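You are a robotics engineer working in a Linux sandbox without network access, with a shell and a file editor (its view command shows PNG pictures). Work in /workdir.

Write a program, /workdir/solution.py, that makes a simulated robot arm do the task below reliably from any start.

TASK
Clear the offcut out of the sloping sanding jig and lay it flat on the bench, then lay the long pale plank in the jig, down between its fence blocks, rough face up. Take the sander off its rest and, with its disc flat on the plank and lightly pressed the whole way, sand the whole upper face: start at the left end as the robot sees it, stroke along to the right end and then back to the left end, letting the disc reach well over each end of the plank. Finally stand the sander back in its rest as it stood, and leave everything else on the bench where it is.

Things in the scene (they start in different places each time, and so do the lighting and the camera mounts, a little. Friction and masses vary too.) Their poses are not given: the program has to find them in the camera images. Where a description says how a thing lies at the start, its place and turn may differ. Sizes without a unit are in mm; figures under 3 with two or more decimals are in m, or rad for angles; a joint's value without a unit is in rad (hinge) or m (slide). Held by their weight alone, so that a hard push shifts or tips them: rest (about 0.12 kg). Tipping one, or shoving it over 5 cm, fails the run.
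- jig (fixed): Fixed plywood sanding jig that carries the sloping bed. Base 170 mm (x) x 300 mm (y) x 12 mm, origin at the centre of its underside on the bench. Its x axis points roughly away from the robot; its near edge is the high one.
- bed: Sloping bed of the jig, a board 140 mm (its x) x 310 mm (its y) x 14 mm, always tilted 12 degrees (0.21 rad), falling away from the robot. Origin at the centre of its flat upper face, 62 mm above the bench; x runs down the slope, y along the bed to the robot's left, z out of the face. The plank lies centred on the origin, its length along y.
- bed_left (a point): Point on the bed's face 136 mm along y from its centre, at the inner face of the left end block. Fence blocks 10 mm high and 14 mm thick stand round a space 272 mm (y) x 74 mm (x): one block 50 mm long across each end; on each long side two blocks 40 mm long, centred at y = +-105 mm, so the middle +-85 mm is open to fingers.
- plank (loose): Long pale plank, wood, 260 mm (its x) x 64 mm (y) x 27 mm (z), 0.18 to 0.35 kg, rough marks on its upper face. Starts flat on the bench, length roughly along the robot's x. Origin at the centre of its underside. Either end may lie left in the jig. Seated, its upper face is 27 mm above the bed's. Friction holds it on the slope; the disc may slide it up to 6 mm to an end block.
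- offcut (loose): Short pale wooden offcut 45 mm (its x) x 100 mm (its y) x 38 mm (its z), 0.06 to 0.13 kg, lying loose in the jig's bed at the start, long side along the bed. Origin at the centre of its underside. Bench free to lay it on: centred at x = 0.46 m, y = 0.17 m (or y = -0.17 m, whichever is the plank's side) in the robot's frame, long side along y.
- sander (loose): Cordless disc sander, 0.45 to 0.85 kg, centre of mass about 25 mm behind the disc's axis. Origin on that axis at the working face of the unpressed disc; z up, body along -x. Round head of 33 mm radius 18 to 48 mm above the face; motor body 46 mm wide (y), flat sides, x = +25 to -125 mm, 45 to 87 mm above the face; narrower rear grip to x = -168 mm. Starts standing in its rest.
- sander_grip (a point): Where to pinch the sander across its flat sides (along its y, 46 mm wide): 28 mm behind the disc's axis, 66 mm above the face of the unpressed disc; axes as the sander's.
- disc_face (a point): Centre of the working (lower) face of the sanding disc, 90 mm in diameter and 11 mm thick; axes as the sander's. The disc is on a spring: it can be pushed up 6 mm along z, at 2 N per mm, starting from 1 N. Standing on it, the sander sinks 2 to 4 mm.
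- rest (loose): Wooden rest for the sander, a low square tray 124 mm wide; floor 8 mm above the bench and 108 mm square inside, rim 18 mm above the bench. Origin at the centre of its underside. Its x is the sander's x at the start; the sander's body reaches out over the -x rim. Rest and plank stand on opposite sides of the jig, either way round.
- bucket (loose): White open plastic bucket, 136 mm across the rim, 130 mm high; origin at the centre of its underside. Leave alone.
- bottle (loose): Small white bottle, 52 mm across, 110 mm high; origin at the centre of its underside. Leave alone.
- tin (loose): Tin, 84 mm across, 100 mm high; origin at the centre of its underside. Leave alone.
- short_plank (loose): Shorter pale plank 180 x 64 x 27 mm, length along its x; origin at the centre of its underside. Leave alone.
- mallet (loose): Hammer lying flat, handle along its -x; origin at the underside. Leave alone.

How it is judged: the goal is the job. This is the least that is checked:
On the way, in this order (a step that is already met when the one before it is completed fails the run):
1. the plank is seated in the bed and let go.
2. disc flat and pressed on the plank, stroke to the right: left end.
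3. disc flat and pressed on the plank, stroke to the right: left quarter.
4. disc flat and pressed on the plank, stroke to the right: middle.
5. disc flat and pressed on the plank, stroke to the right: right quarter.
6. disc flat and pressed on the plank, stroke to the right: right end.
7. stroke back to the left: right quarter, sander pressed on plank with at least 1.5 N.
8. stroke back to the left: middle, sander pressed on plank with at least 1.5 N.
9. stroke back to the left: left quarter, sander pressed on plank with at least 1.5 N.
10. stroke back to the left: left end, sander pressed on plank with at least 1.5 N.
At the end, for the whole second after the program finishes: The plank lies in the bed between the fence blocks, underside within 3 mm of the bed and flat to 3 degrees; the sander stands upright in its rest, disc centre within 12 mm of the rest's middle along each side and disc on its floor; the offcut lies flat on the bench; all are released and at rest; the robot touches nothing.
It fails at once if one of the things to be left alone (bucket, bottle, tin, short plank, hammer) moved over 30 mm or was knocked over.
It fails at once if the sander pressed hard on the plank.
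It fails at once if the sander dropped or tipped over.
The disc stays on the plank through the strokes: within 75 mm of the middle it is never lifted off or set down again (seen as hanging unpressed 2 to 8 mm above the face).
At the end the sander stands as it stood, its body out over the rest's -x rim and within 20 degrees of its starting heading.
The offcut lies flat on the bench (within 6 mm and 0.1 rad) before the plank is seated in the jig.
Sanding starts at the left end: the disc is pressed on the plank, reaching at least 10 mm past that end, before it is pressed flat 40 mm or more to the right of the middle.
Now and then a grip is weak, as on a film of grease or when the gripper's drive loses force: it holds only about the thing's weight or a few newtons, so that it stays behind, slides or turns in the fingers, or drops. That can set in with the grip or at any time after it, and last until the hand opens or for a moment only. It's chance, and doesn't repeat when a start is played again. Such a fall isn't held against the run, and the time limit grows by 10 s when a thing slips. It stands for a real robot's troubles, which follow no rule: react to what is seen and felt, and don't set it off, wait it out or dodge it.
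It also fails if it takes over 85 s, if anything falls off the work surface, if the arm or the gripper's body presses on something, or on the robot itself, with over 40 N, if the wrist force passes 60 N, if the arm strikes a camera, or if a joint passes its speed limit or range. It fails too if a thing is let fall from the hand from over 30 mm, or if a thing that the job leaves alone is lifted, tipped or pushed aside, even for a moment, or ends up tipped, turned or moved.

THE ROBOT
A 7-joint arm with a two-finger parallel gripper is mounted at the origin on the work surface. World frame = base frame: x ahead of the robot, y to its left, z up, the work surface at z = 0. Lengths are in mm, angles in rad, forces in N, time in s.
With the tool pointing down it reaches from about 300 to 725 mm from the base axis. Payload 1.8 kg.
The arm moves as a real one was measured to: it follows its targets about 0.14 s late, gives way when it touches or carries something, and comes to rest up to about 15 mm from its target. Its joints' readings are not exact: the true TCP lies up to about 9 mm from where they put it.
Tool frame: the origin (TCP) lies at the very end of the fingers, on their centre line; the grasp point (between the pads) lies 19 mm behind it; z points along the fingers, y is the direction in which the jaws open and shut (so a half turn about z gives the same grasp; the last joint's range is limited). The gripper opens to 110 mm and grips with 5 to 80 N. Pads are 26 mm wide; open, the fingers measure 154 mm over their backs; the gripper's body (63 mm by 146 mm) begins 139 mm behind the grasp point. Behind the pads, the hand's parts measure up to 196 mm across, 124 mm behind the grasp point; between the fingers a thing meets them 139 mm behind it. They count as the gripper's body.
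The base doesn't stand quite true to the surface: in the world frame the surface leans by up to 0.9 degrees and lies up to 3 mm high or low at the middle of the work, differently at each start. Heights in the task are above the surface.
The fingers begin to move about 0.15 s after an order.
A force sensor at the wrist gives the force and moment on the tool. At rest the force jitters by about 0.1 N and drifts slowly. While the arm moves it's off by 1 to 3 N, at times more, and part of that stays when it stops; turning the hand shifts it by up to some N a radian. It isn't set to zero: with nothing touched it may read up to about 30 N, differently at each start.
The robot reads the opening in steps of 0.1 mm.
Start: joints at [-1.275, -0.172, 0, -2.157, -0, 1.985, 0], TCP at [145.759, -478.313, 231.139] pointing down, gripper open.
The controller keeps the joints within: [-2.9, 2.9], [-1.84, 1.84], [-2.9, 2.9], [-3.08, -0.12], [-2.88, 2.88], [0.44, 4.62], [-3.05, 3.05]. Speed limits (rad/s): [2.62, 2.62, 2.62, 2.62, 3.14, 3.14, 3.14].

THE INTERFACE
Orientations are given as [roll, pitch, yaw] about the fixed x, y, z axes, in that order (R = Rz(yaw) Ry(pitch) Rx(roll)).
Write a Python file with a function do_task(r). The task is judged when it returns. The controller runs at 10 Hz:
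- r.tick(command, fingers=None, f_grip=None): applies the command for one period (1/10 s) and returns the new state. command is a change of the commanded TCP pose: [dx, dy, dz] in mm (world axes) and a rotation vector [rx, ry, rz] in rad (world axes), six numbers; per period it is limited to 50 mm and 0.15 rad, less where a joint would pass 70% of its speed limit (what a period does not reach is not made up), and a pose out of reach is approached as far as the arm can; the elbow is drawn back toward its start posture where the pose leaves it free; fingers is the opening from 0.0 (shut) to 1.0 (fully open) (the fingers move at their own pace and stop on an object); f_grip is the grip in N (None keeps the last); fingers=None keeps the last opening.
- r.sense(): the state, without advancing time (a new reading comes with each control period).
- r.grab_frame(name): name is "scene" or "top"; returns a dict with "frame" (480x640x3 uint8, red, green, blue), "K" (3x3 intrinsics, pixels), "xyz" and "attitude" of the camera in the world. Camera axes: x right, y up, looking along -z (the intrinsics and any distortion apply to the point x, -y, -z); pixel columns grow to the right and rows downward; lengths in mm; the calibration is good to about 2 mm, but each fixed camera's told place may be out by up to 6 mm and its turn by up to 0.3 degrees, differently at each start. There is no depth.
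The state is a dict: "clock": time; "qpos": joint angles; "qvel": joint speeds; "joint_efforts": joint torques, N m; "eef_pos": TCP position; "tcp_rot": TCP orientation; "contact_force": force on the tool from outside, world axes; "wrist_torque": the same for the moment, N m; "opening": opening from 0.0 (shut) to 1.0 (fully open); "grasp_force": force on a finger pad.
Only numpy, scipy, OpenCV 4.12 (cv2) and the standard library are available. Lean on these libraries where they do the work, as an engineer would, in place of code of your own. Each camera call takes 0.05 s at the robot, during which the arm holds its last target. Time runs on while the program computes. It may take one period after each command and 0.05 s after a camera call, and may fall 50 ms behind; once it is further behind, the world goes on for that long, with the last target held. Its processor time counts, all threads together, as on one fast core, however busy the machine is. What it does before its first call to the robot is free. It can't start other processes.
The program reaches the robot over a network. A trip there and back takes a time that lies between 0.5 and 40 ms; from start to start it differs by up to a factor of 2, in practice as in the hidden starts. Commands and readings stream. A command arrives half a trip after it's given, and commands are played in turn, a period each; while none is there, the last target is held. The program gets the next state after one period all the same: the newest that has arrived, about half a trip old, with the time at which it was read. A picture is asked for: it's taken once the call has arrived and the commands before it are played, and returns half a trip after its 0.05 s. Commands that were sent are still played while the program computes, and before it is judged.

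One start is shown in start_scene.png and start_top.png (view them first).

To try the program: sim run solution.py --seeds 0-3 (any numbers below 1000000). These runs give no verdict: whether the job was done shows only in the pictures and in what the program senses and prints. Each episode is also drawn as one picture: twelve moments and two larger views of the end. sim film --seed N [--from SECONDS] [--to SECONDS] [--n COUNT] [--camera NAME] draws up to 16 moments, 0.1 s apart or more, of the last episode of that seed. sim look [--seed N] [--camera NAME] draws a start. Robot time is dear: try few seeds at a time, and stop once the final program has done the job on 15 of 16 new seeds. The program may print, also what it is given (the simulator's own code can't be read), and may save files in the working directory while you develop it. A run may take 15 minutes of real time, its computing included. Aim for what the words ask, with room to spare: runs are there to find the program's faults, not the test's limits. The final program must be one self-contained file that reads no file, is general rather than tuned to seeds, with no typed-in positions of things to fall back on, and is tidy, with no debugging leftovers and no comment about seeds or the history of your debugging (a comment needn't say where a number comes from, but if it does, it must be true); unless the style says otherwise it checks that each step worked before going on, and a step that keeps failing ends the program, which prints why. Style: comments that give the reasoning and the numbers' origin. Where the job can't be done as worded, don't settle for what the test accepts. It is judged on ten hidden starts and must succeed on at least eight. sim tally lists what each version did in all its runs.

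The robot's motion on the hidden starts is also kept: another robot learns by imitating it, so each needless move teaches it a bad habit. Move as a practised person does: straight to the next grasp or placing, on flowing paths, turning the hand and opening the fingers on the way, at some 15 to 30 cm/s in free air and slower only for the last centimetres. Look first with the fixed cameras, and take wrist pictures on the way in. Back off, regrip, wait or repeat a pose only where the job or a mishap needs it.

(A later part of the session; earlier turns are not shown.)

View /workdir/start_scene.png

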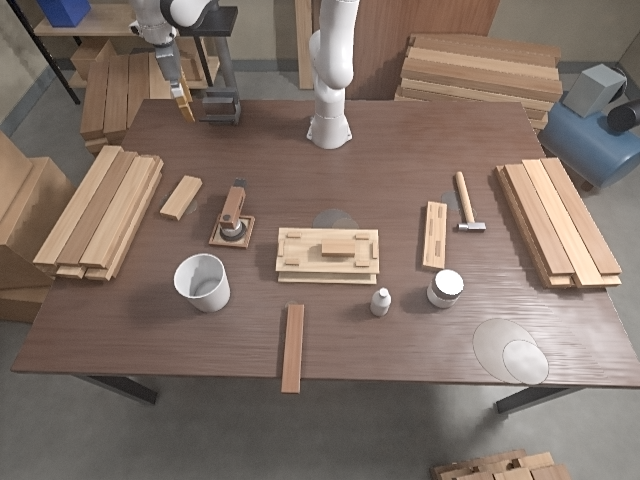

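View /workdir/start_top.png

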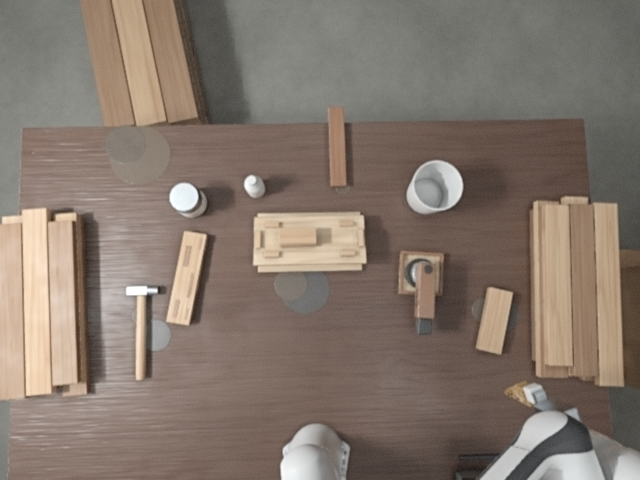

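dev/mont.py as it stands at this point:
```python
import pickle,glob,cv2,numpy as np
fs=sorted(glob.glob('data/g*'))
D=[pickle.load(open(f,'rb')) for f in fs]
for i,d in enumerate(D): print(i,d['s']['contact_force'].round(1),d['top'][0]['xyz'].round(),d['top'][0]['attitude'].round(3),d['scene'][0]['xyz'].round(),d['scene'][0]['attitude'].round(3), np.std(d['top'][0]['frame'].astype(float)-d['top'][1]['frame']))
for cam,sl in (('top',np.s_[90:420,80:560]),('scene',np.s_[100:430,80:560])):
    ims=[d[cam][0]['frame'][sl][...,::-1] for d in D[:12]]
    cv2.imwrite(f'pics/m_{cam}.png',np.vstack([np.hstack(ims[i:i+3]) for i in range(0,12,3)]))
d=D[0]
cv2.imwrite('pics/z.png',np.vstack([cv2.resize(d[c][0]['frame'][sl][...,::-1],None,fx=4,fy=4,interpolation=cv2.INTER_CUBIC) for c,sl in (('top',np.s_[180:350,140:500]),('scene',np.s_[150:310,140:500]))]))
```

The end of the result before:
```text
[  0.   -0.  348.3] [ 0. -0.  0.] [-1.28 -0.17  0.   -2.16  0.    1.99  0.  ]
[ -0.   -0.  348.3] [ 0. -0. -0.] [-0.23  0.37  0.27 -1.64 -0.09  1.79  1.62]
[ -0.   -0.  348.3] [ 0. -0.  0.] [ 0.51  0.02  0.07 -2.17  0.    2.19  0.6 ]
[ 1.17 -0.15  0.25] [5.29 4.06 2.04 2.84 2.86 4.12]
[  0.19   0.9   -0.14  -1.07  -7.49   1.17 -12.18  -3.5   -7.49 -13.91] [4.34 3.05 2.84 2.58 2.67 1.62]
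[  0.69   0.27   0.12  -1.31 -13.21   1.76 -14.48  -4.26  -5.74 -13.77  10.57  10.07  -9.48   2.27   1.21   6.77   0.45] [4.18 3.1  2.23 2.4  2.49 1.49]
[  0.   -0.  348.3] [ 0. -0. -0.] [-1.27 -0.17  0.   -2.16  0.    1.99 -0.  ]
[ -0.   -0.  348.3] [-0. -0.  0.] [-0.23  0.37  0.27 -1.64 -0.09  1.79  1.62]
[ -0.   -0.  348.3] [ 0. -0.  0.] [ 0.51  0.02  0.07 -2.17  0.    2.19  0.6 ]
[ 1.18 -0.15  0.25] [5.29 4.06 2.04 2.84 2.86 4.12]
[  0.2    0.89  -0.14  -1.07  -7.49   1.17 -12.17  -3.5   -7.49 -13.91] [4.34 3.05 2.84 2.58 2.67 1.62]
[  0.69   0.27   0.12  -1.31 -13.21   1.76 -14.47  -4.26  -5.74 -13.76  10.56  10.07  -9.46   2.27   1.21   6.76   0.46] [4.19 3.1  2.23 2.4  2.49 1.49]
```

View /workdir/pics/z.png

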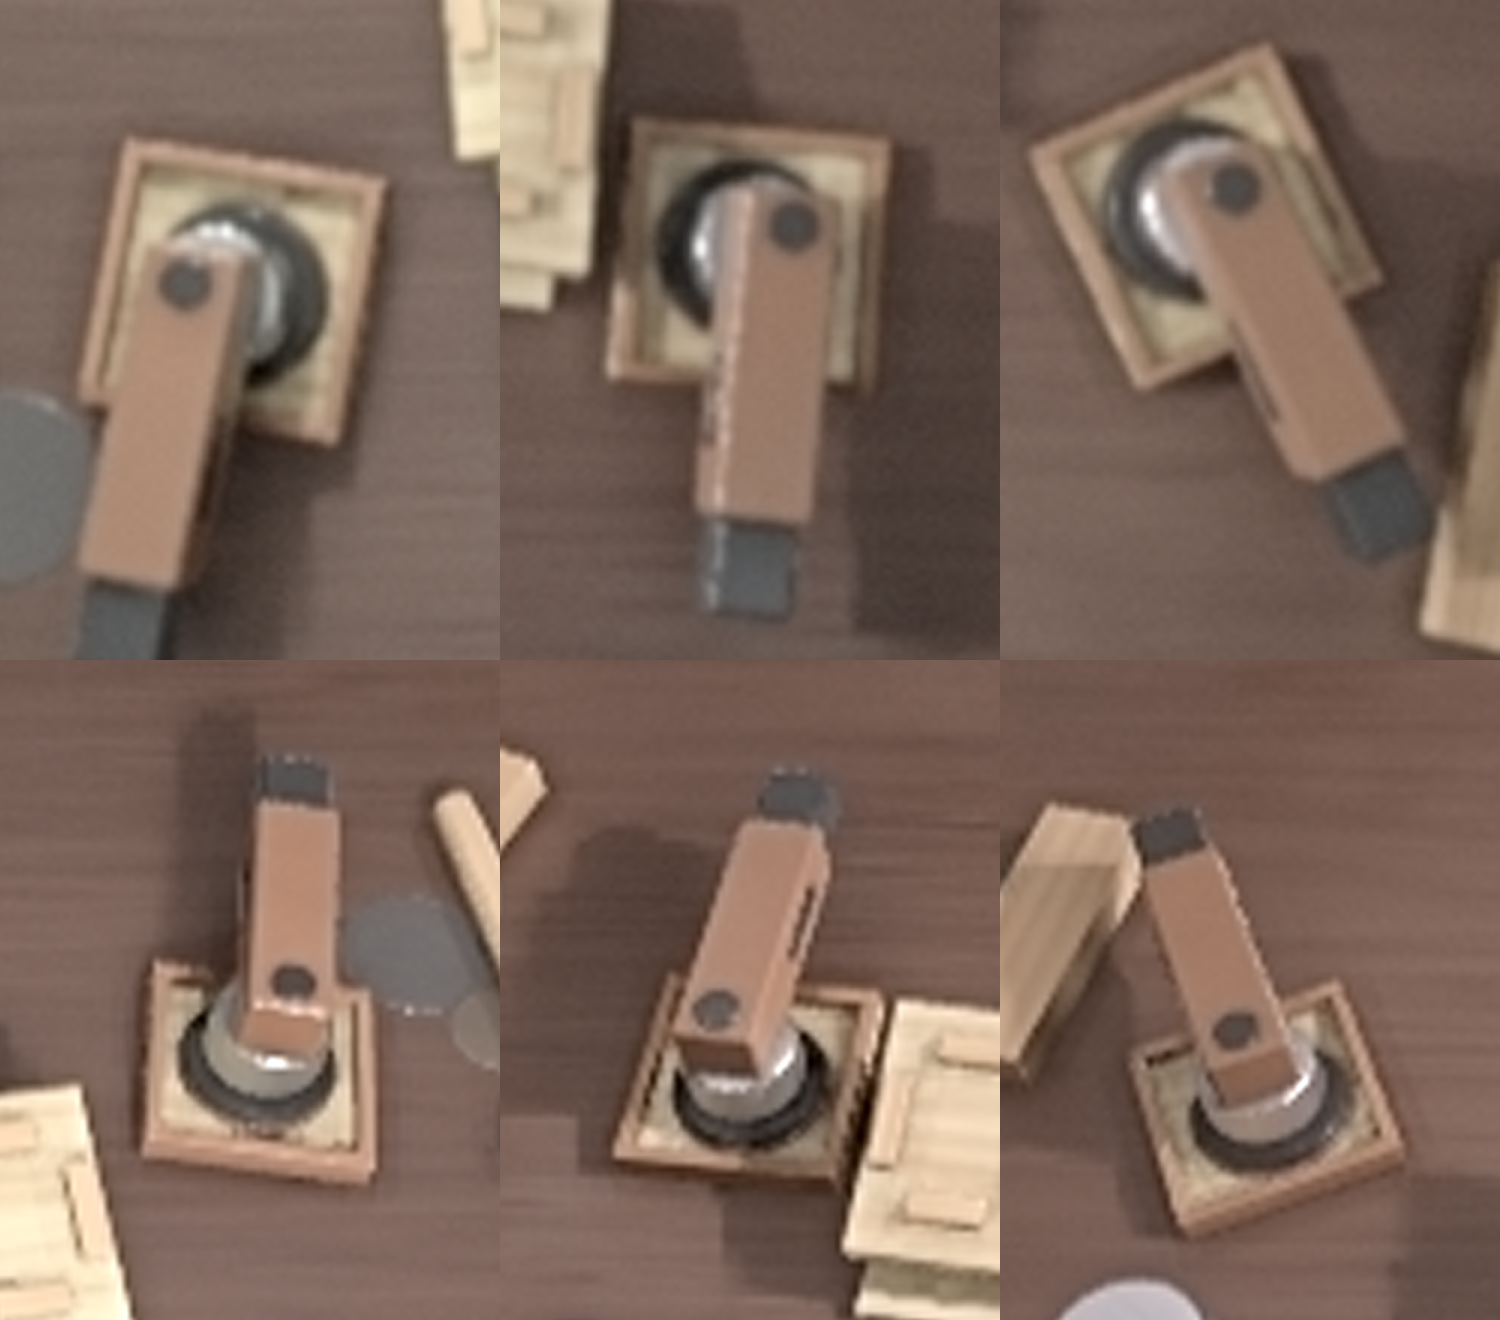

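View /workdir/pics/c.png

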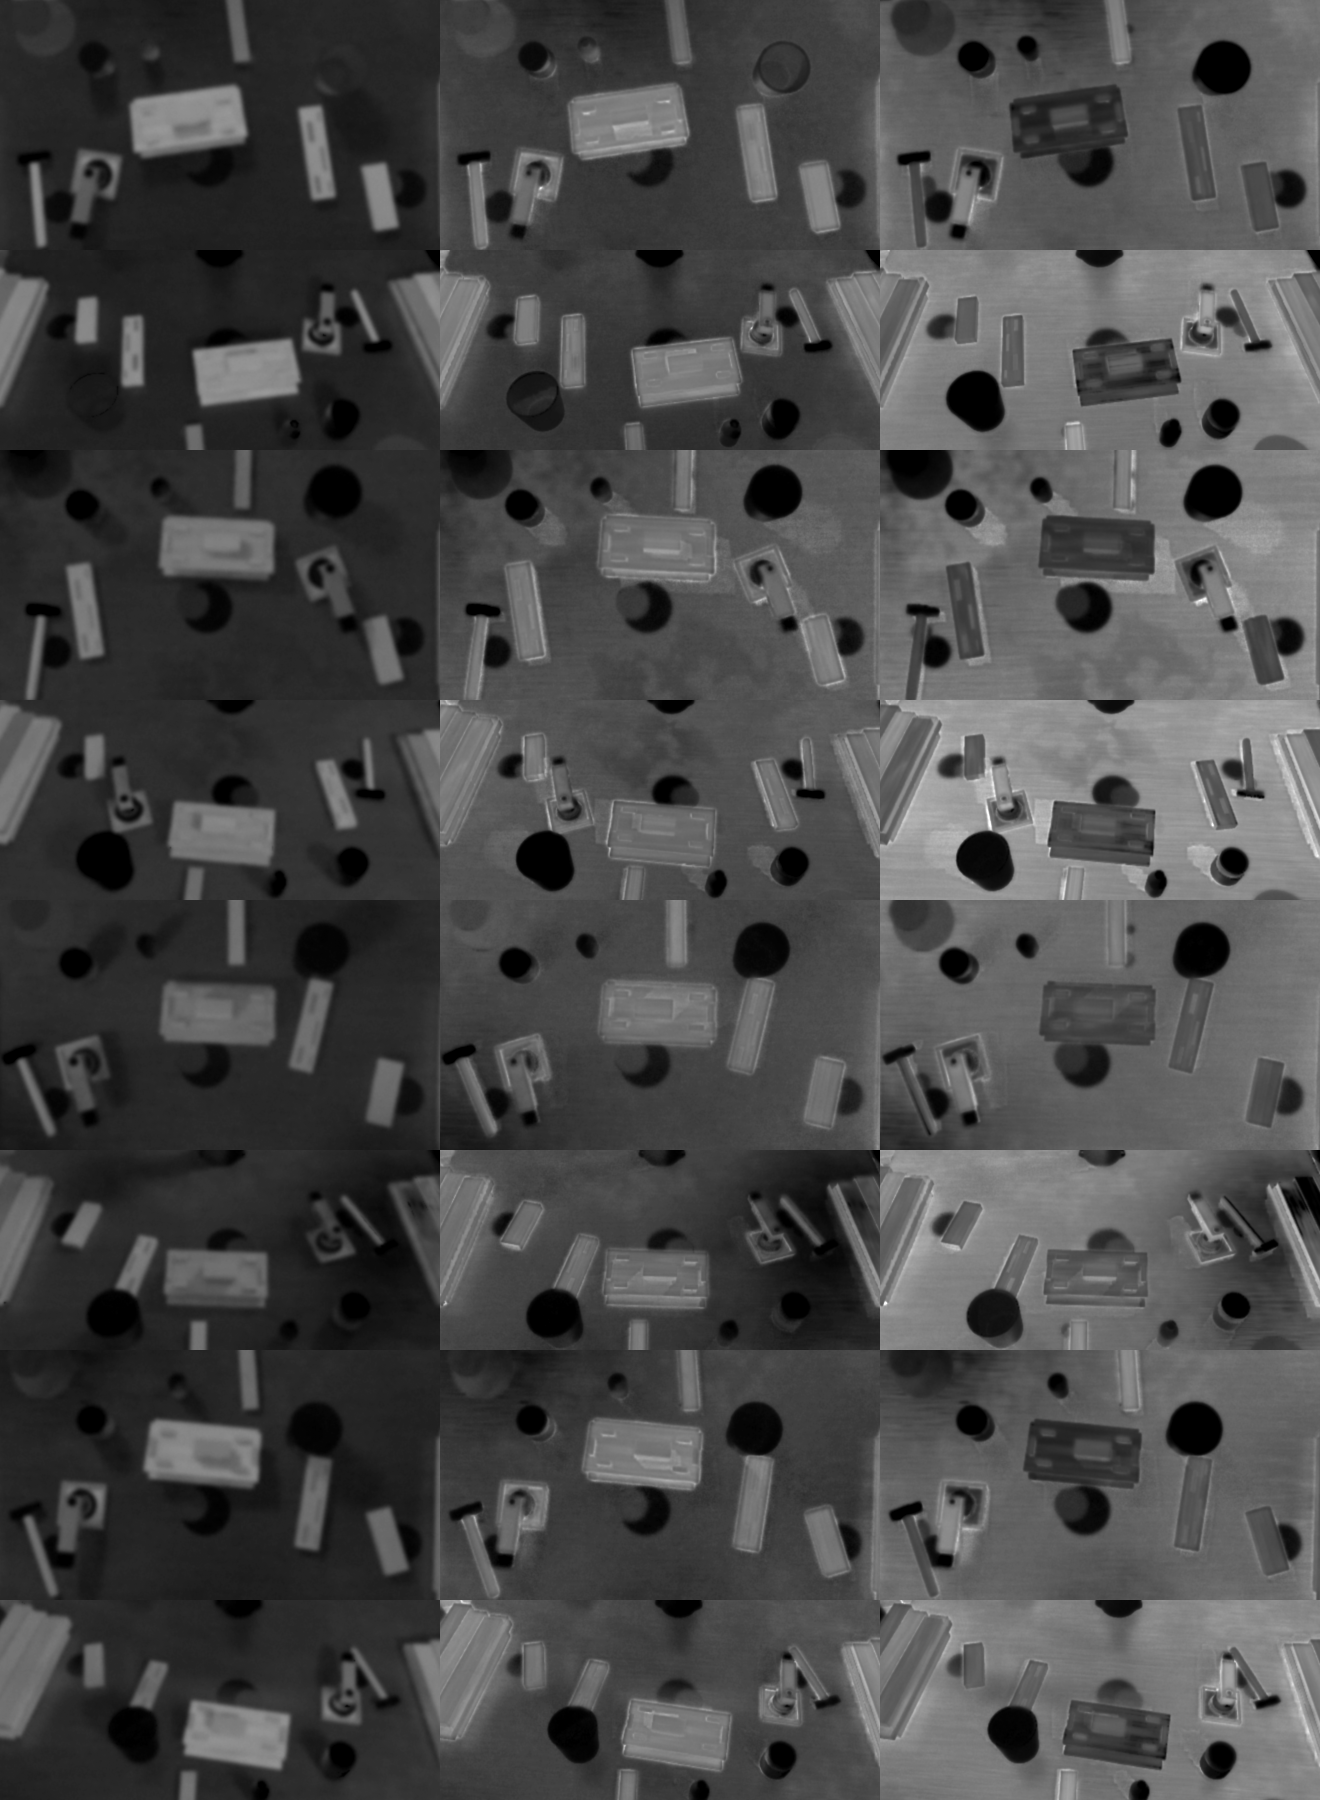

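```bash
cd /workdir; cat > dev/p1.py <<'E'
import cv2
import numpy as np
from scipy.optimize import least_squares
from scipy.spatial.transform import Rotation

cv2.setNumThreads(1)  # all threads' processor time is charged, so more gain nothing


# ------------------------------------------------------------------ geometry

def pose(x=0.0, y=0.0, z=0.0, rx=0.0, ry=0.0, rz=0.0):
    """4x4 pose from a position and a rotation vector."""
    T = np.eye(4)
    T[:3, :3] = cv2.Rodrigues(np.array([rx, ry, rz], float))[0]
    T[:3, 3] = x, y, z
    return T


def pose_rpy(xyz, rpy):
    T = pose(*xyz)
    T[:3, :3] = Rotation.from_euler("xyz", rpy).as_matrix()
    return T


def twist(T):
    """Inverse of pose()."""
    return np.r_[T[:3, 3], Rotation.from_matrix(T[:3, :3]).as_rotvec()]


def apply(T, points):
    return np.asarray(points) @ T[:3, :3].T + T[:3, 3]


def heading(T):
    return np.arctan2(T[1, 0], T[0, 0])


inv = np.linalg.inv


class Shape:
    """A thing's outline: boxes (x0, x1, y0, y1, z0, z1[, frame]) and upright
    cylinders (radius, z0, z1), with points sampled along their edges."""

    def __init__(self, boxes, cylinders=(), step=7.0):
        self.solids, rows = [], []
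        for box in boxes:
            lo, hi = np.array(box[0:6:2], float), np.array(box[1:6:2], float)
            T = (box[6] if len(box) > 6 else np.eye(4)) @ pose(*(lo + hi) / 2)
            half, axes = (hi - lo) / 2, T[:3, :3].T
            self.solids.append((T, half))
            for k in range(3):
                i, j = (k + 1) % 3, (k + 2) % 3
                reach = half[k] - 4  # corners are blurred: stay clear of them
                for t in np.linspace(-reach, reach, int(2 * reach / step) + 1) if reach > 4 else ():
                    for a, b in ((1, 1), (1, -1), (-1, 1), (-1, -1)):
                        n1, n2 = a * axes[i], b * axes[j]
                        rows.append((T[:3, 3] + t * axes[k] + half[i] * n1 + half[j] * n2, axes[k], n1, n2))
        for radius, z0, z1 in cylinders:
            half = np.array([0.9 * radius, 0.4 * radius, (z1 - z0) / 2])
            for turn in np.arange(4) * np.pi / 4:  # four crossed boxes fill the circle
                self.solids.append((pose(z=(z0 + z1) / 2, rz=turn), half))
            for a in np.arange(0, 2 * np.pi, 0.8 * step / radius):
                out, along = np.array([np.cos(a), np.sin(a), 0]), np.array([-np.sin(a), np.cos(a), 0])
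                rows.append((radius * out + [0, 0, z0], along, out, np.array([0, 0, -1.0])))
                rows.append((radius * out + [0, 0, z1], along, out, np.array([0, 0, 1.0])))
        # Each edge point has its tangent and the normals of the two faces that meet there.
        self.points, self.tangents, self.n1, self.n2 = np.array(rows).transpose(1, 0, 2)


# Sizes are the task's, but for the width and height of the sander's rear grip
# and the button on its top, which were read off the camera pictures.
BED = pose(z=62, ry=np.radians(12))
JIG = Shape([(-85, 85, -150, 150, 0, 12), (-70, 70, -155, 155, -14, 0, BED)]
            + [(-25, 25, y, y + 14, 0, 10, BED) for y in (-150, 136)]
            + [(x, x + 14, y, y + 40, 0, 10, BED) for x in (-51, 37) for y in (-125, 85)])
PLANK = Shape([(-130, 130, -32, 32, 0, 27)], step=5.0)
OFFCUT = Shape([(-22.5, 22.5, -50, 50, 0, 38)], step=5.0)
REST = Shape([(-62, 62, y, y + 8, 0, 18) for y in (-62, 54)]
             + [(x, x + 8, -62, 62, 0, 18) for x in (-62, 54)])
SANDER = Shape([(-125, 25, -23, 23, 45, 87), (-168, -125, -19, 19, 49, 83)],
               [(45, 1, 11), (33, 18, 48), (11, 87, 89)])
REST_FLOOR = 8.0
SINK = 3.0  # the standing sander sinks 2 to 4 mm onto its spring


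# -------------------------------------------------------------------- vision

class View:
    """One picture, with the camera's pose and the colour channels used here."""

    def __init__(self, shot, correction=np.eye(4)):
        self.K = np.asarray(shot["K"]) * [1, -1, -1]  # the camera looks along -z, y up
        self.T = pose_rpy(shot["xyz"], shot["attitude"]) @ correction
        # Green minus blue is high on all wood and low on the bench, in glare too;
        # red minus green tells the pinker blocks from the yellow plywood.
        mix = np.float32([[0.3, 0.6, 0.1], [0, 1, -1], [1, -1, 0]])
        self.image = cv2.transform(shot["frame"].astype(np.float32), mix)

    def project(self, points, T=np.eye(4)):
        q = apply(inv(self.T) @ T, points) @ self.K.T
        return q[..., :2] / q[..., 2:]


GREY, WOOD, PINK = range(3)


def search(view, plane, window, yaws, patches, cell=4.0):
    """Coarse search for a thing standing on a plane, within window (x0, x1, y0, y1).

    A patch (channel, height, x0, x1, y0, y1, weight) is a rectangle of the thing;
    the score is the weighted sum of the patches' mean colours. Each is read from
    the picture flattened at its own height. Returns the best pose and its score.
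    """
    pad = int(max(np.hypot(max(map(abs, p[2:4])), max(map(abs, p[4:6]))) for p in patches) / cell) + 1
    x0, y0 = window[0] - pad * cell, window[2] - pad * cell
    size = [int((window[k + 1] - window[k]) / cell) + 2 * pad + 1 for k in (0, 2)]
    flat = {}
    for channel, z in {p[:2] for p in patches}:
        H = view.K @ (inv(view.T) @ plane)[:3] @ [[cell, 0, x0], [0, cell, y0], [0, 0, z], [0, 0, 1]]
        flat[channel, z] = cv2.warpPerspective(view.image[..., channel], H, size,
                                               flags=cv2.INTER_LINEAR | cv2.WARP_INVERSE_MAP)
    gx, gy = np.meshgrid(*[np.arange(-pad, pad + 1, dtype=np.float32) * cell] * 2)
    best = (-np.inf, None)
    for yaw in yaws:
        c, s = float(np.cos(yaw)), float(np.sin(yaw))
        u, v = c * gx + s * gy, c * gy - s * gx
        kernels = dict.fromkeys(flat, 0)
        for channel, z, a0, a1, b0, b1, weight in patches:
            inside = np.clip(np.minimum(np.minimum(u - a0, a1 - u), np.minimum(v - b0, b1 - v)) / cell + 0.5, 0, 1)
            kernels[channel, z] = kernels[channel, z] + inside * (weight / inside.sum())
        score = sum(cv2.matchTemplate(flat[key], kernels[key], cv2.TM_CCORR) for key in flat)
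        _, top, _, (i, j) = cv2.minMaxLoc(score)
        if top > best[0]:
            best = (top, plane @ pose(window[0] + i * cell, window[2] + j * cell, rz=yaw))
    return best[1], best[0]


def slab(channel, z, hx, hy, margin=14):
    """Patches for a rectangle that stands out from a margin round it."""
    share = hx * hy / ((hx + margin) * (hy + margin) - hx * hy)
    return [(channel, z, -hx, hx, -hy, hy, 1 + share),
            (channel, z, -hx - margin, hx + margin, -hy - margin, hy + margin, -1 - share)]


# A long pink body that ends in a grey grip, and a wooden tray with a dark disc in it.
SANDER_LOOK = [(WOOD, 84, -122, -18, -20, 20, 1), (WOOD, 84, -164, -130, -16, 16, -0.7),
               (WOOD, 84, -122, -75, 32, 44, -0.15), (WOOD, 84, -122, -75, -44, -32, -0.15),
               (PINK, 84, -122, -18, -20, 20, 0.6), (PINK, 84, -164, -130, -16, 16, -0.4),
               (PINK, 84, -8, 8, -8, 8, -0.2)]
REST_LOOK = slab(WOOD, 15, 62, 62) + [(WOOD, 15, -62, 62, -62, 62, 0.6), (WOOD, 15, -34, 34, -34, 34, -0.6)]


def hidden(eye, points, solids):
    """Which points have one of the solids between them and the eye."""
    frames = inv(np.array([T for T, _ in solids]))
    half = np.array([h for _, h in solids])[:, None] - 0.4  # an edge must not hide itself
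    start = (points @ frames[:, :3, :3].transpose(0, 2, 1)) + frames[:, None, :3, 3]
    ray = (frames[:, :3, :3] @ eye + frames[:, :3, 3])[:, None] - start + 1e-9
    a, b = (-half - start) / ray, (half - start) / ray
    enter, leave = np.minimum(a, b).max(2), np.maximum(a, b).min(2)
    return ((leave > enter) & (leave > 0)).any(0)


def match_edges(view, shape, T, solids, reach):
    """Find the picture's edge within reach pixels of each visible outline point.

    Returns the points, the edges' normals, their distances from the picture's
    origin, weights, and the number of points that should have been visible.
    """
    sight = apply(inv(T), view.T[:3, 3]) - shape.points
    outline = (np.sum(sight * shape.n1, 1) > 0) != (np.sum(sight * shape.n2, 1) > 0)
    points, tangents = shape.points[outline], shape.tangents[outline]
    seen = ~hidden(view.T[:3, 3], apply(T, points), solids)
    points, tangents = points[seen], tangents[seen]
    if not len(points):
        return points, np.zeros((0, 2)), np.zeros(0), np.zeros(0), 0
    at = view.project(points, T)
    along = view.project(points + tangents, T) - at
    along /= np.linalg.norm(along, axis=1, keepdims=True)
    normal = along[:, ::-1] * [1, -1]
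    offsets = np.arange(-reach - 1, reach + 1.1, 0.5)
    grid = at[:, None] + offsets[:, None] * normal[:, None]
    profile = sum(cv2.remap(view.image, np.float32(grid + k * along[:, None]), None, cv2.INTER_CUBIC)
                  for k in (-1, 0, 1)) / 3
    # Colour counts three times: it is fainter than brightness, but shadows have little of it.
    slope = np.linalg.norm((profile[:, 2:] - profile[:, :-2]) * [1, 3, 3], axis=2)
    before, peak, after, offsets = slope[:, :-2], slope[:, 1:-1], slope[:, 2:], offsets[2:-2]
    merit = peak * ((peak > before) & (peak >= after)) * np.exp(-(offsets / reach) ** 2)
    rows, k = np.arange(len(at)), merit.argmax(1)
    found = (merit[rows, k] > 0) & (peak[rows, k] > 9)  # noise alone gives about 5
    before, peak, after = (a[rows, k][found] for a in (before, peak, after))
    shift = offsets[k[found]] + 0.25 * (before - after) / (before - 2 * peak + after)
    return (points[found], normal[found], np.sum(at * normal, 1)[found] + shift,
            np.sqrt(np.minimum(peak / 40, 1)), len(at))


def fit(views, shapes, arrange, sigma, others=(), reaches=(4, 3, 2, 1.5, 1.5)):
    """Fit outlines to pictures. arrange(x) gives the things' poses and the cameras'
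    corrections for the unknowns x, which lie about 0 with spread sigma.

    Returns x and, for each thing, the share of its outline that lies on an edge.
    """
    sigma = np.asarray(sigma, float)
    x = np.zeros(len(sigma))
    told = [view.T for view in views]

    def settle(x):
        poses, corrections = arrange(x * sigma)
        for view, T, correction in zip(views, told, corrections):
            view.T = T @ correction
        return poses

    def misses(poses):
        return [np.sum(view.project(points, poses[i]) * normal, 1) - distance
                for view, i, points, normal, distance, _, _ in matches]

    def residuals(x):
        miss = np.concatenate(misses(settle(x)))
        # Neighbouring points share their errors, so each counts as good to 1.2 pixels only.
        return np.r_[miss * weight / 1.2, x]

    for reach in reaches:
        poses = settle(x)
        solids = [(T @ S, h) for shape, T in [*zip(shapes, poses), *others] for S, h in shape.solids]
        matches = [(view, i, *match_edges(view, shape, poses[i], solids, reach))
                   for view in views for i, shape in enumerate(shapes)]
        weight = np.concatenate([m[5] / np.hypot(1, e / (0.4 * reach)) for m, e in zip(matches, misses(poses))])
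        x = least_squares(residuals, x, max_nfev=2, x_scale=10.0, method="lm" ).x if 0 else x - np.linalg.lstsq(*_jac(residuals, x), rcond=None)[0]
    good, total = np.zeros(len(shapes)), np.zeros(len(shapes))
    for match, miss in zip(matches, misses(settle(x))):
        good[match[1]] += np.sum(abs(miss) < 0.8)
        total[match[1]] += match[6]
    return x * sigma, good / np.maximum(total, 20)


def _jac(f, x):
    from scipy.optimize import approx_fprime
    return approx_fprime(x, f, 1e-3), f(x)


def survey(views):
    top = views[0]
    bench = np.eye(4)
    jig, s1 = search(top, bench, (400, 720, -200, 200), np.arange(-0.4, 0.41, 0.08), slab(WOOD, 58, 80, 155))
    offcut, s2 = search(top, jig @ BED, (-20, 20, -88, 88), np.arange(-0.32, 0.33, 0.08), slab(PINK, 38, 22.5, 50, 10))
    turns = np.arange(-0.8, 0.81, 0.08)
    sides = [(280, 700, jig[1, 3] + 170, 560), (280, 700, -560, jig[1, 3] - 170)]
    planks = [search(top, bench, w, turns, slab(WOOD, 27, 130, 32) + [(WOOD,27,-128,-95,-30,30,.3),(WOOD,27,95,128,-30,30,.3)]) for w in sides]
    sanders = [search(top, bench, w, turns, SANDER_LOOK + REST_LOOK) for w in sides]
    k = int(planks[1][1] + sanders[0][1] > planks[0][1] + sanders[1][1])
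    plank, rest = planks[k][0], sanders[1 - k][0]
    print(np.round([s1, s2, planks[k][1], planks[1-k][1], sanders[1-k][1], sanders[k][1]]),end=' ')
    on_bed = inv(jig @ BED) @ offcut

    def arrange(x):
        bench = pose(500, 0, *x[:3]) @ pose(-500)
        slide = [pose(a, b, rz=c) for a, b, c in x[15:].reshape(-1, 3)]
        J, R = bench @ jig @ slide[0], bench @ rest @ slide[3]
        return ([J, J @ BED @ on_bed @ slide[1], bench @ plank @ slide[2], R, R @ pose(z=REST_FLOOR - SINK) @ slide[4]],
                [pose(*x[3:9]), pose(*x[9:15])])
    sigma = [1.7, .008, .008] + [3, 3, 3, .0025, .0025, .0025] * 2 + [10, 10, .1] * 4 + [3, 3, .03]
    x, q = fit(views, [JIG, OFFCUT, PLANK, REST, SANDER], arrange, sigma)
    return arrange(x)[0], x, q
E
cat > dev/t1.py <<'E'
import sys,pickle,glob,time; sys.path.insert(0,'dev')
from p1 import *
np.set_printoptions(precision=2,suppress=True,linewidth=200)
def overlay(view,frame,things,c,sz=(480,400),z=4):
    u=view.project(c); M=np.array([[z,0,sz[0]/2-z*u[0]],[0,z,sz[1]/2-z*u[1]]])
    im=cv2.warpAffine(np.ascontiguousarray(frame[...,::-1]),M,sz,flags=cv2.INTER_CUBIC)
    sol=[(T@S,h) for sh,T in things for S,h in sh.solids]
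    for sh,T in things:
        P=apply(T,sh.points); P=P[~hidden(view.T[:3,3],P,sol)]
        for p in view.project(P)@M[:,:2].T+M[:,2]: cv2.circle(im,tuple(np.int32(p*16)),14,(255,0,0),-1,cv2.LINE_AA,4)
    return im
if __name__=='__main__':
  rows=[]
  for i,f in enumerate(sorted(glob.glob('data/g*'))):
    d=pickle.load(open(f,'rb')); R=[]
    for k in range(2):
        t=time.process_time(); v=[View(d[c][k]) for c in('top','scene')]
        P,x,q=survey(v); R.append(P)
        if k==0: print(i,'t%.2f'%(time.process_time()-t),q,'bench',x[:3]*[1,57,57],'cam',x[3:15]*np.tile([1,1,1,57,57,57],2),'sand',x[-3:])
    print('\n   ',[np.r_[T[:2,3],heading(T)] for T in P[:4]],twist(inv(P[0]@BED)@P[1])[[0,1,5]],np.array([np.linalg.norm((a-b)[:3,3]) for a,b in zip(*R)]))
    if i in (2,6):
      for vv,c in zip(v,('top','scene')):
        rows.append(np.hstack([overlay(vv,d[c][k]['frame'],list(zip([JIG,OFFCUT,PLANK,REST,SANDER],P)),apply(P[j],o),sz=s) for j,o,s in ((0,[0,0,40],(560,420)),(2,[0,0,20],(360,420)),(4,[-50,0,40],(400,420)))]))
  cv2.imwrite('pics/z.png',np.vstack(rows))
E
OMP_NUM_THREADS=1 python dev/t1.py
```

View /workdir/pics/z.png

```text
[20.  9. 36. 20. 46. 36.] 0 t0.77 [0.8  0.72 0.91 0.87 0.61] bench [-0.17 -0.03  0.34] cam [ 1.54  0.59 -0.7   0.08 -0.04  0.02  2.69  1.82  0.2   0.1  -0.11 -0.03] sand [-3.46 -0.06 -0.  ]
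[20.  9. 36. 20. 46. 36.] 
    [array([566.6 ,  80.51,   0.12]), array([569.37,  74.7 ,   0.11]), array([ 469.24, -282.25,    0.11]), array([420.43, 346.98,  -0.18])] [ 1.71 -6.12 -0.02] [0.05 0.1  0.15 0.07 0.31]
[15.  5. 28. 18. 40. 26.] 1 t0.50 [0.84 0.84 0.97 0.58 0.64] bench [ 1.67 -0.61 -0.86] cam [ 0.35 -2.12 -1.08 -0.11  0.04 -0.06  0.58 -4.52 -1.85 -0.14  0.01  0.04] sand [ 1.99 -0.46 -0.02]
[15.  5. 28. 18. 40. 26.] 
    [array([566.74, -25.72,  -0.14]), array([573.29,  10.35,  -0.13]), array([ 426.81, -325.71,    0.04]), array([494.15, 363.95,   0.22])] [ 2.49 36.12  0.01] [0.02 0.05 0.07 0.18 0.15]
[15.  8. 33. 22. 36. 26.] 2 t0.47 [0.84 0.79 0.76 0.55 0.58] bench [-0.11  0.41 -0.87] cam [-0.65 -2.6  -3.92 -0.18  0.05  0.11 -1.44 -0.48  5.6   0.01  0.05 -0.13] sand [-1.95 -1.68 -0.03]
[15.  8. 33. 22. 36. 26.] 
    [array([575.09, -49.95,  -0.11]), array([578.5 , -32.04,  -0.1 ]), array([502.78, 304.11,   0.07]), array([ 508.75, -287.86,   -0.11])] [ 2.35 18.71  0.01] [0.07 0.22 0.07 0.19 0.22]
[15.  5. 33. 19. 42. 27.] 3 t0.68 [0.86 0.49 0.99 0.59 0.73] bench [-0.58  0.05 -0.81] cam [-1.15 -1.91 -2.58 -0.08  0.05  0.08 -1.27  0.73  4.85  0.12  0.   -0.06] sand [ 0.13 -0.42 -0.01]
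[15.  5. 33. 19. 42. 27.] 
    [array([611.54, -31.38,   0.02]), array([602.4 , -38.  ,   0.04]), array([ 478.82, -279.06,   -0.07]), array([427.31, 289.17,   0.22])] [-8.6  -6.36  0.02] [0.01 0.08 0.1  0.18 0.09]
[15.  5. 32. 21. 39. 26.] 4 t0.44 [0.79 0.43 0.8  0.85 0.7 ] bench [ 0.02  0.58 -0.21] cam [ 0.27 -0.7   0.52  0.01 -0.04  0.15  0.52 -0.87 -0.1   0.02 -0.09 -0.14] sand [-0.56 -0.83 -0.04]
[15.  5. 32. 21. 39. 26.] 
    [array([620.06, -11.75,  -0.06]), array([611.18, -23.13,  -0.03]), array([446.06, 361.04,   0.16]), array([ 543.07, -314.75,    0.35])] [ -8.18 -11.24   0.03] [0.12 0.16 0.24 0.05 0.14]
[17.  7. 32. 20. 39. 27.] 5 t0.42 [0.85 0.68 0.78 0.83 0.71] bench [ 0.31  0.36 -0.44] cam [-0.23 -0.16  1.57 -0.04  0.04  0.12  0.08 -1.6  -1.96 -0.06 -0.03 -0.13] sand [1.78 2.63 0.01]
[17.  7. 32. 20. 39. 27.] 
    [array([615.14,   2.89,  -0.12]), array([614.57,  -8.72,  -0.13]), array([469.27, 371.19,   0.24]), array([ 484.49, -339.13,    0.43])] [  1.29 -11.21  -0.01] [0.13 0.53 0.31 0.41 0.36]
[12.  4. 28. 16. 39. 25.] 6 t0.70 [0.85 0.8  0.89 0.68 0.79] bench [0.21 0.13 0.03] cam [-0.02 -0.13 -1.29 -0.01  0.07  0.04 -0.18  0.69  0.34  0.02  0.05 -0.08] sand [-2.17 -1.89 -0.02]
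[12.  4. 28. 16. 39. 25.] 
    [array([589.11, -16.96,  -0.03]), array([591.06,  -5.21,  -0.04]), array([ 557.3 , -281.47,   -0.23]), array([442.69, 366.16,   0.3 ])] [ 1.6  11.96 -0.01] [0.03 0.13 0.07 0.16 0.07]
[14.  7. 29. 17. 40. 22.] 7 t0.72 [0.84 0.43 0.96 0.69 0.75] bench [-0.1  -0.07 -0.18] cam [-0.43 -0.01 -2.65 -0.01  0.02  0.05 -0.23  2.13  2.13  0.1  -0.03 -0.03] sand [ 0.44 -0.19  0.01]
[14.  7. 29. 17. 40. 22.] 
    [array([608.61, -11.04,   0.08]), array([600.7 , -21.5 ,   0.08]), array([ 500.87, -306.76,   -0.16]), array([494.55, 258.19,   0.28])] [-8.73 -9.9   0.  ] [0.05 0.1  0.07 0.08 0.07]
[13.  3. 31. 22. 36. 28.] 8 t0.72 [0.86 0.46 0.62 0.67 0.61] bench [ 0.44  0.63 -0.88] cam [-0.98 -1.21 -0.97 -0.08  0.03  0.13 -1.69 -1.31  0.46  0.01  0.04 -0.12] sand [ 3.21 -1.28  0.03]
[13.  3. 31. 22. 36. 28.] 
    [array([584.43,  16.68,  -0.08]), array([576.95,  50.64,  -0.08]), array([483.36, 310.12,  -0.22]), array([ 550.03, -360.78,   -0.  ])] [-9.33 34.07 -0.01] [0.04 0.03 0.13 0.11 0.13]
[18. 11. 30. 17. 46. 25.] 9 t0.64 [0.76 0.95 1.   0.83 0.65] bench [ 0.57 -0.29 -0.16] cam [-0.21 -2.58 -2.56 -0.11  0.05  0.04 -0.45 -2.07  2.56 -0.07  0.   -0.04] sand [-0.61  1.53  0.02]
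[17. 11. 30. 17. 46. 25.] 
    [array([569.72, -49.08,   0.08]), array([567.11, -12.07,   0.06]), array([ 517.48, -309.46,    0.11]), array([475.8 , 337.48,   0.45])] [ 0.43 36.78 -0.01] [0.02 0.12 0.03 0.06 0.39]
[17.  7. 27. 16. 45. 26.] 10 t0.49 [0.83 0.78 0.84 0.74 0.71] bench [-0.4  -0.44 -0.38] cam [ 0.19 -0.86 -1.15 -0.01 -0.03  0.04  0.63  0.79  2.39  0.1  -0.11 -0.  ] sand [-1.02  2.05 -0.01]
[17.  7. 27. 16. 45. 26.] 
    [array([612.23,  28.33,  -0.09]), array([609.14,   3.99,  -0.07]), array([ 472.8 , -284.13,   -0.16]), array([465.31, 372.96,  -0.09])] [ -0.34 -24.95   0.03] [0.03 0.28 0.17 0.11 0.03]
[16. 11. 34. 16. 45. 34.] 11 t0.51 [0.79 0.46 0.9  0.74 0.75] bench [-0.93 -0.41 -0.17] cam [ 1.05 -1.18  0.6   0.    0.   -0.01  1.04 -0.    2.86  0.08 -0.03  0.  ] sand [ 2.26 -0.29 -0.  ]
[16. 11. 34. 16. 45. 35.] 
    [array([579.19, -50.45,  -0.13]), array([580.42, -12.05,  -0.11]), array([ 521.69, -369.91,   -0.22]), array([400.55, 373.52,  -0.32])] [-3.54 37.81  0.02] [0.04 0.71 0.12 0.07 0.05]
[14.  6. 32. 16. 36. 29.] 12 t0.48 [0.9  0.44 0.98 0.72 0.76] bench [-0.02  0.27 -0.09] cam [-1.34 -0.35 -0.66 -0.02  0.05  0.1  -1.76  0.5   0.57  0.03  0.03 -0.09] sand [-0.94  0.25  0.03]
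[14.  6. 32. 16. 36. 29.] 
    [array([608.85, -15.09,  -0.1 ]), array([598.51, -47.8 ,  -0.06]), array([ 554.68, -278.73,    0.36]), array([537.25, 316.64,   0.3 ])] [ -7.13 -33.28   0.04] [0.07 0.63 0.06 0.11 0.3 ]
[12.  4. 29. 20. 32. 22.] 13 t0.53 [0.75 0.68 0.73 0.78 0.73] bench [-0.37  0.23 -0.28] cam [ 0.58 -2.58 -1.77 -0.1  -0.03  0.04  0.32 -1.45  4.7  -0.02 -0.02 -0.04] sand [-0.58 -3.13 -0.  ]
[12.  4. 29. 20. 32. 22.] 
    [array([619.35, -32.61,  -0.07]), array([623.17,   6.73,  -0.07]), array([444.86, 308.85,  -0.16]), array([ 487.41, -294.72,    0.29])] [ 1.53 39.76 -0.01] [0.24 0.36 0.25 3.23 1.12]
```

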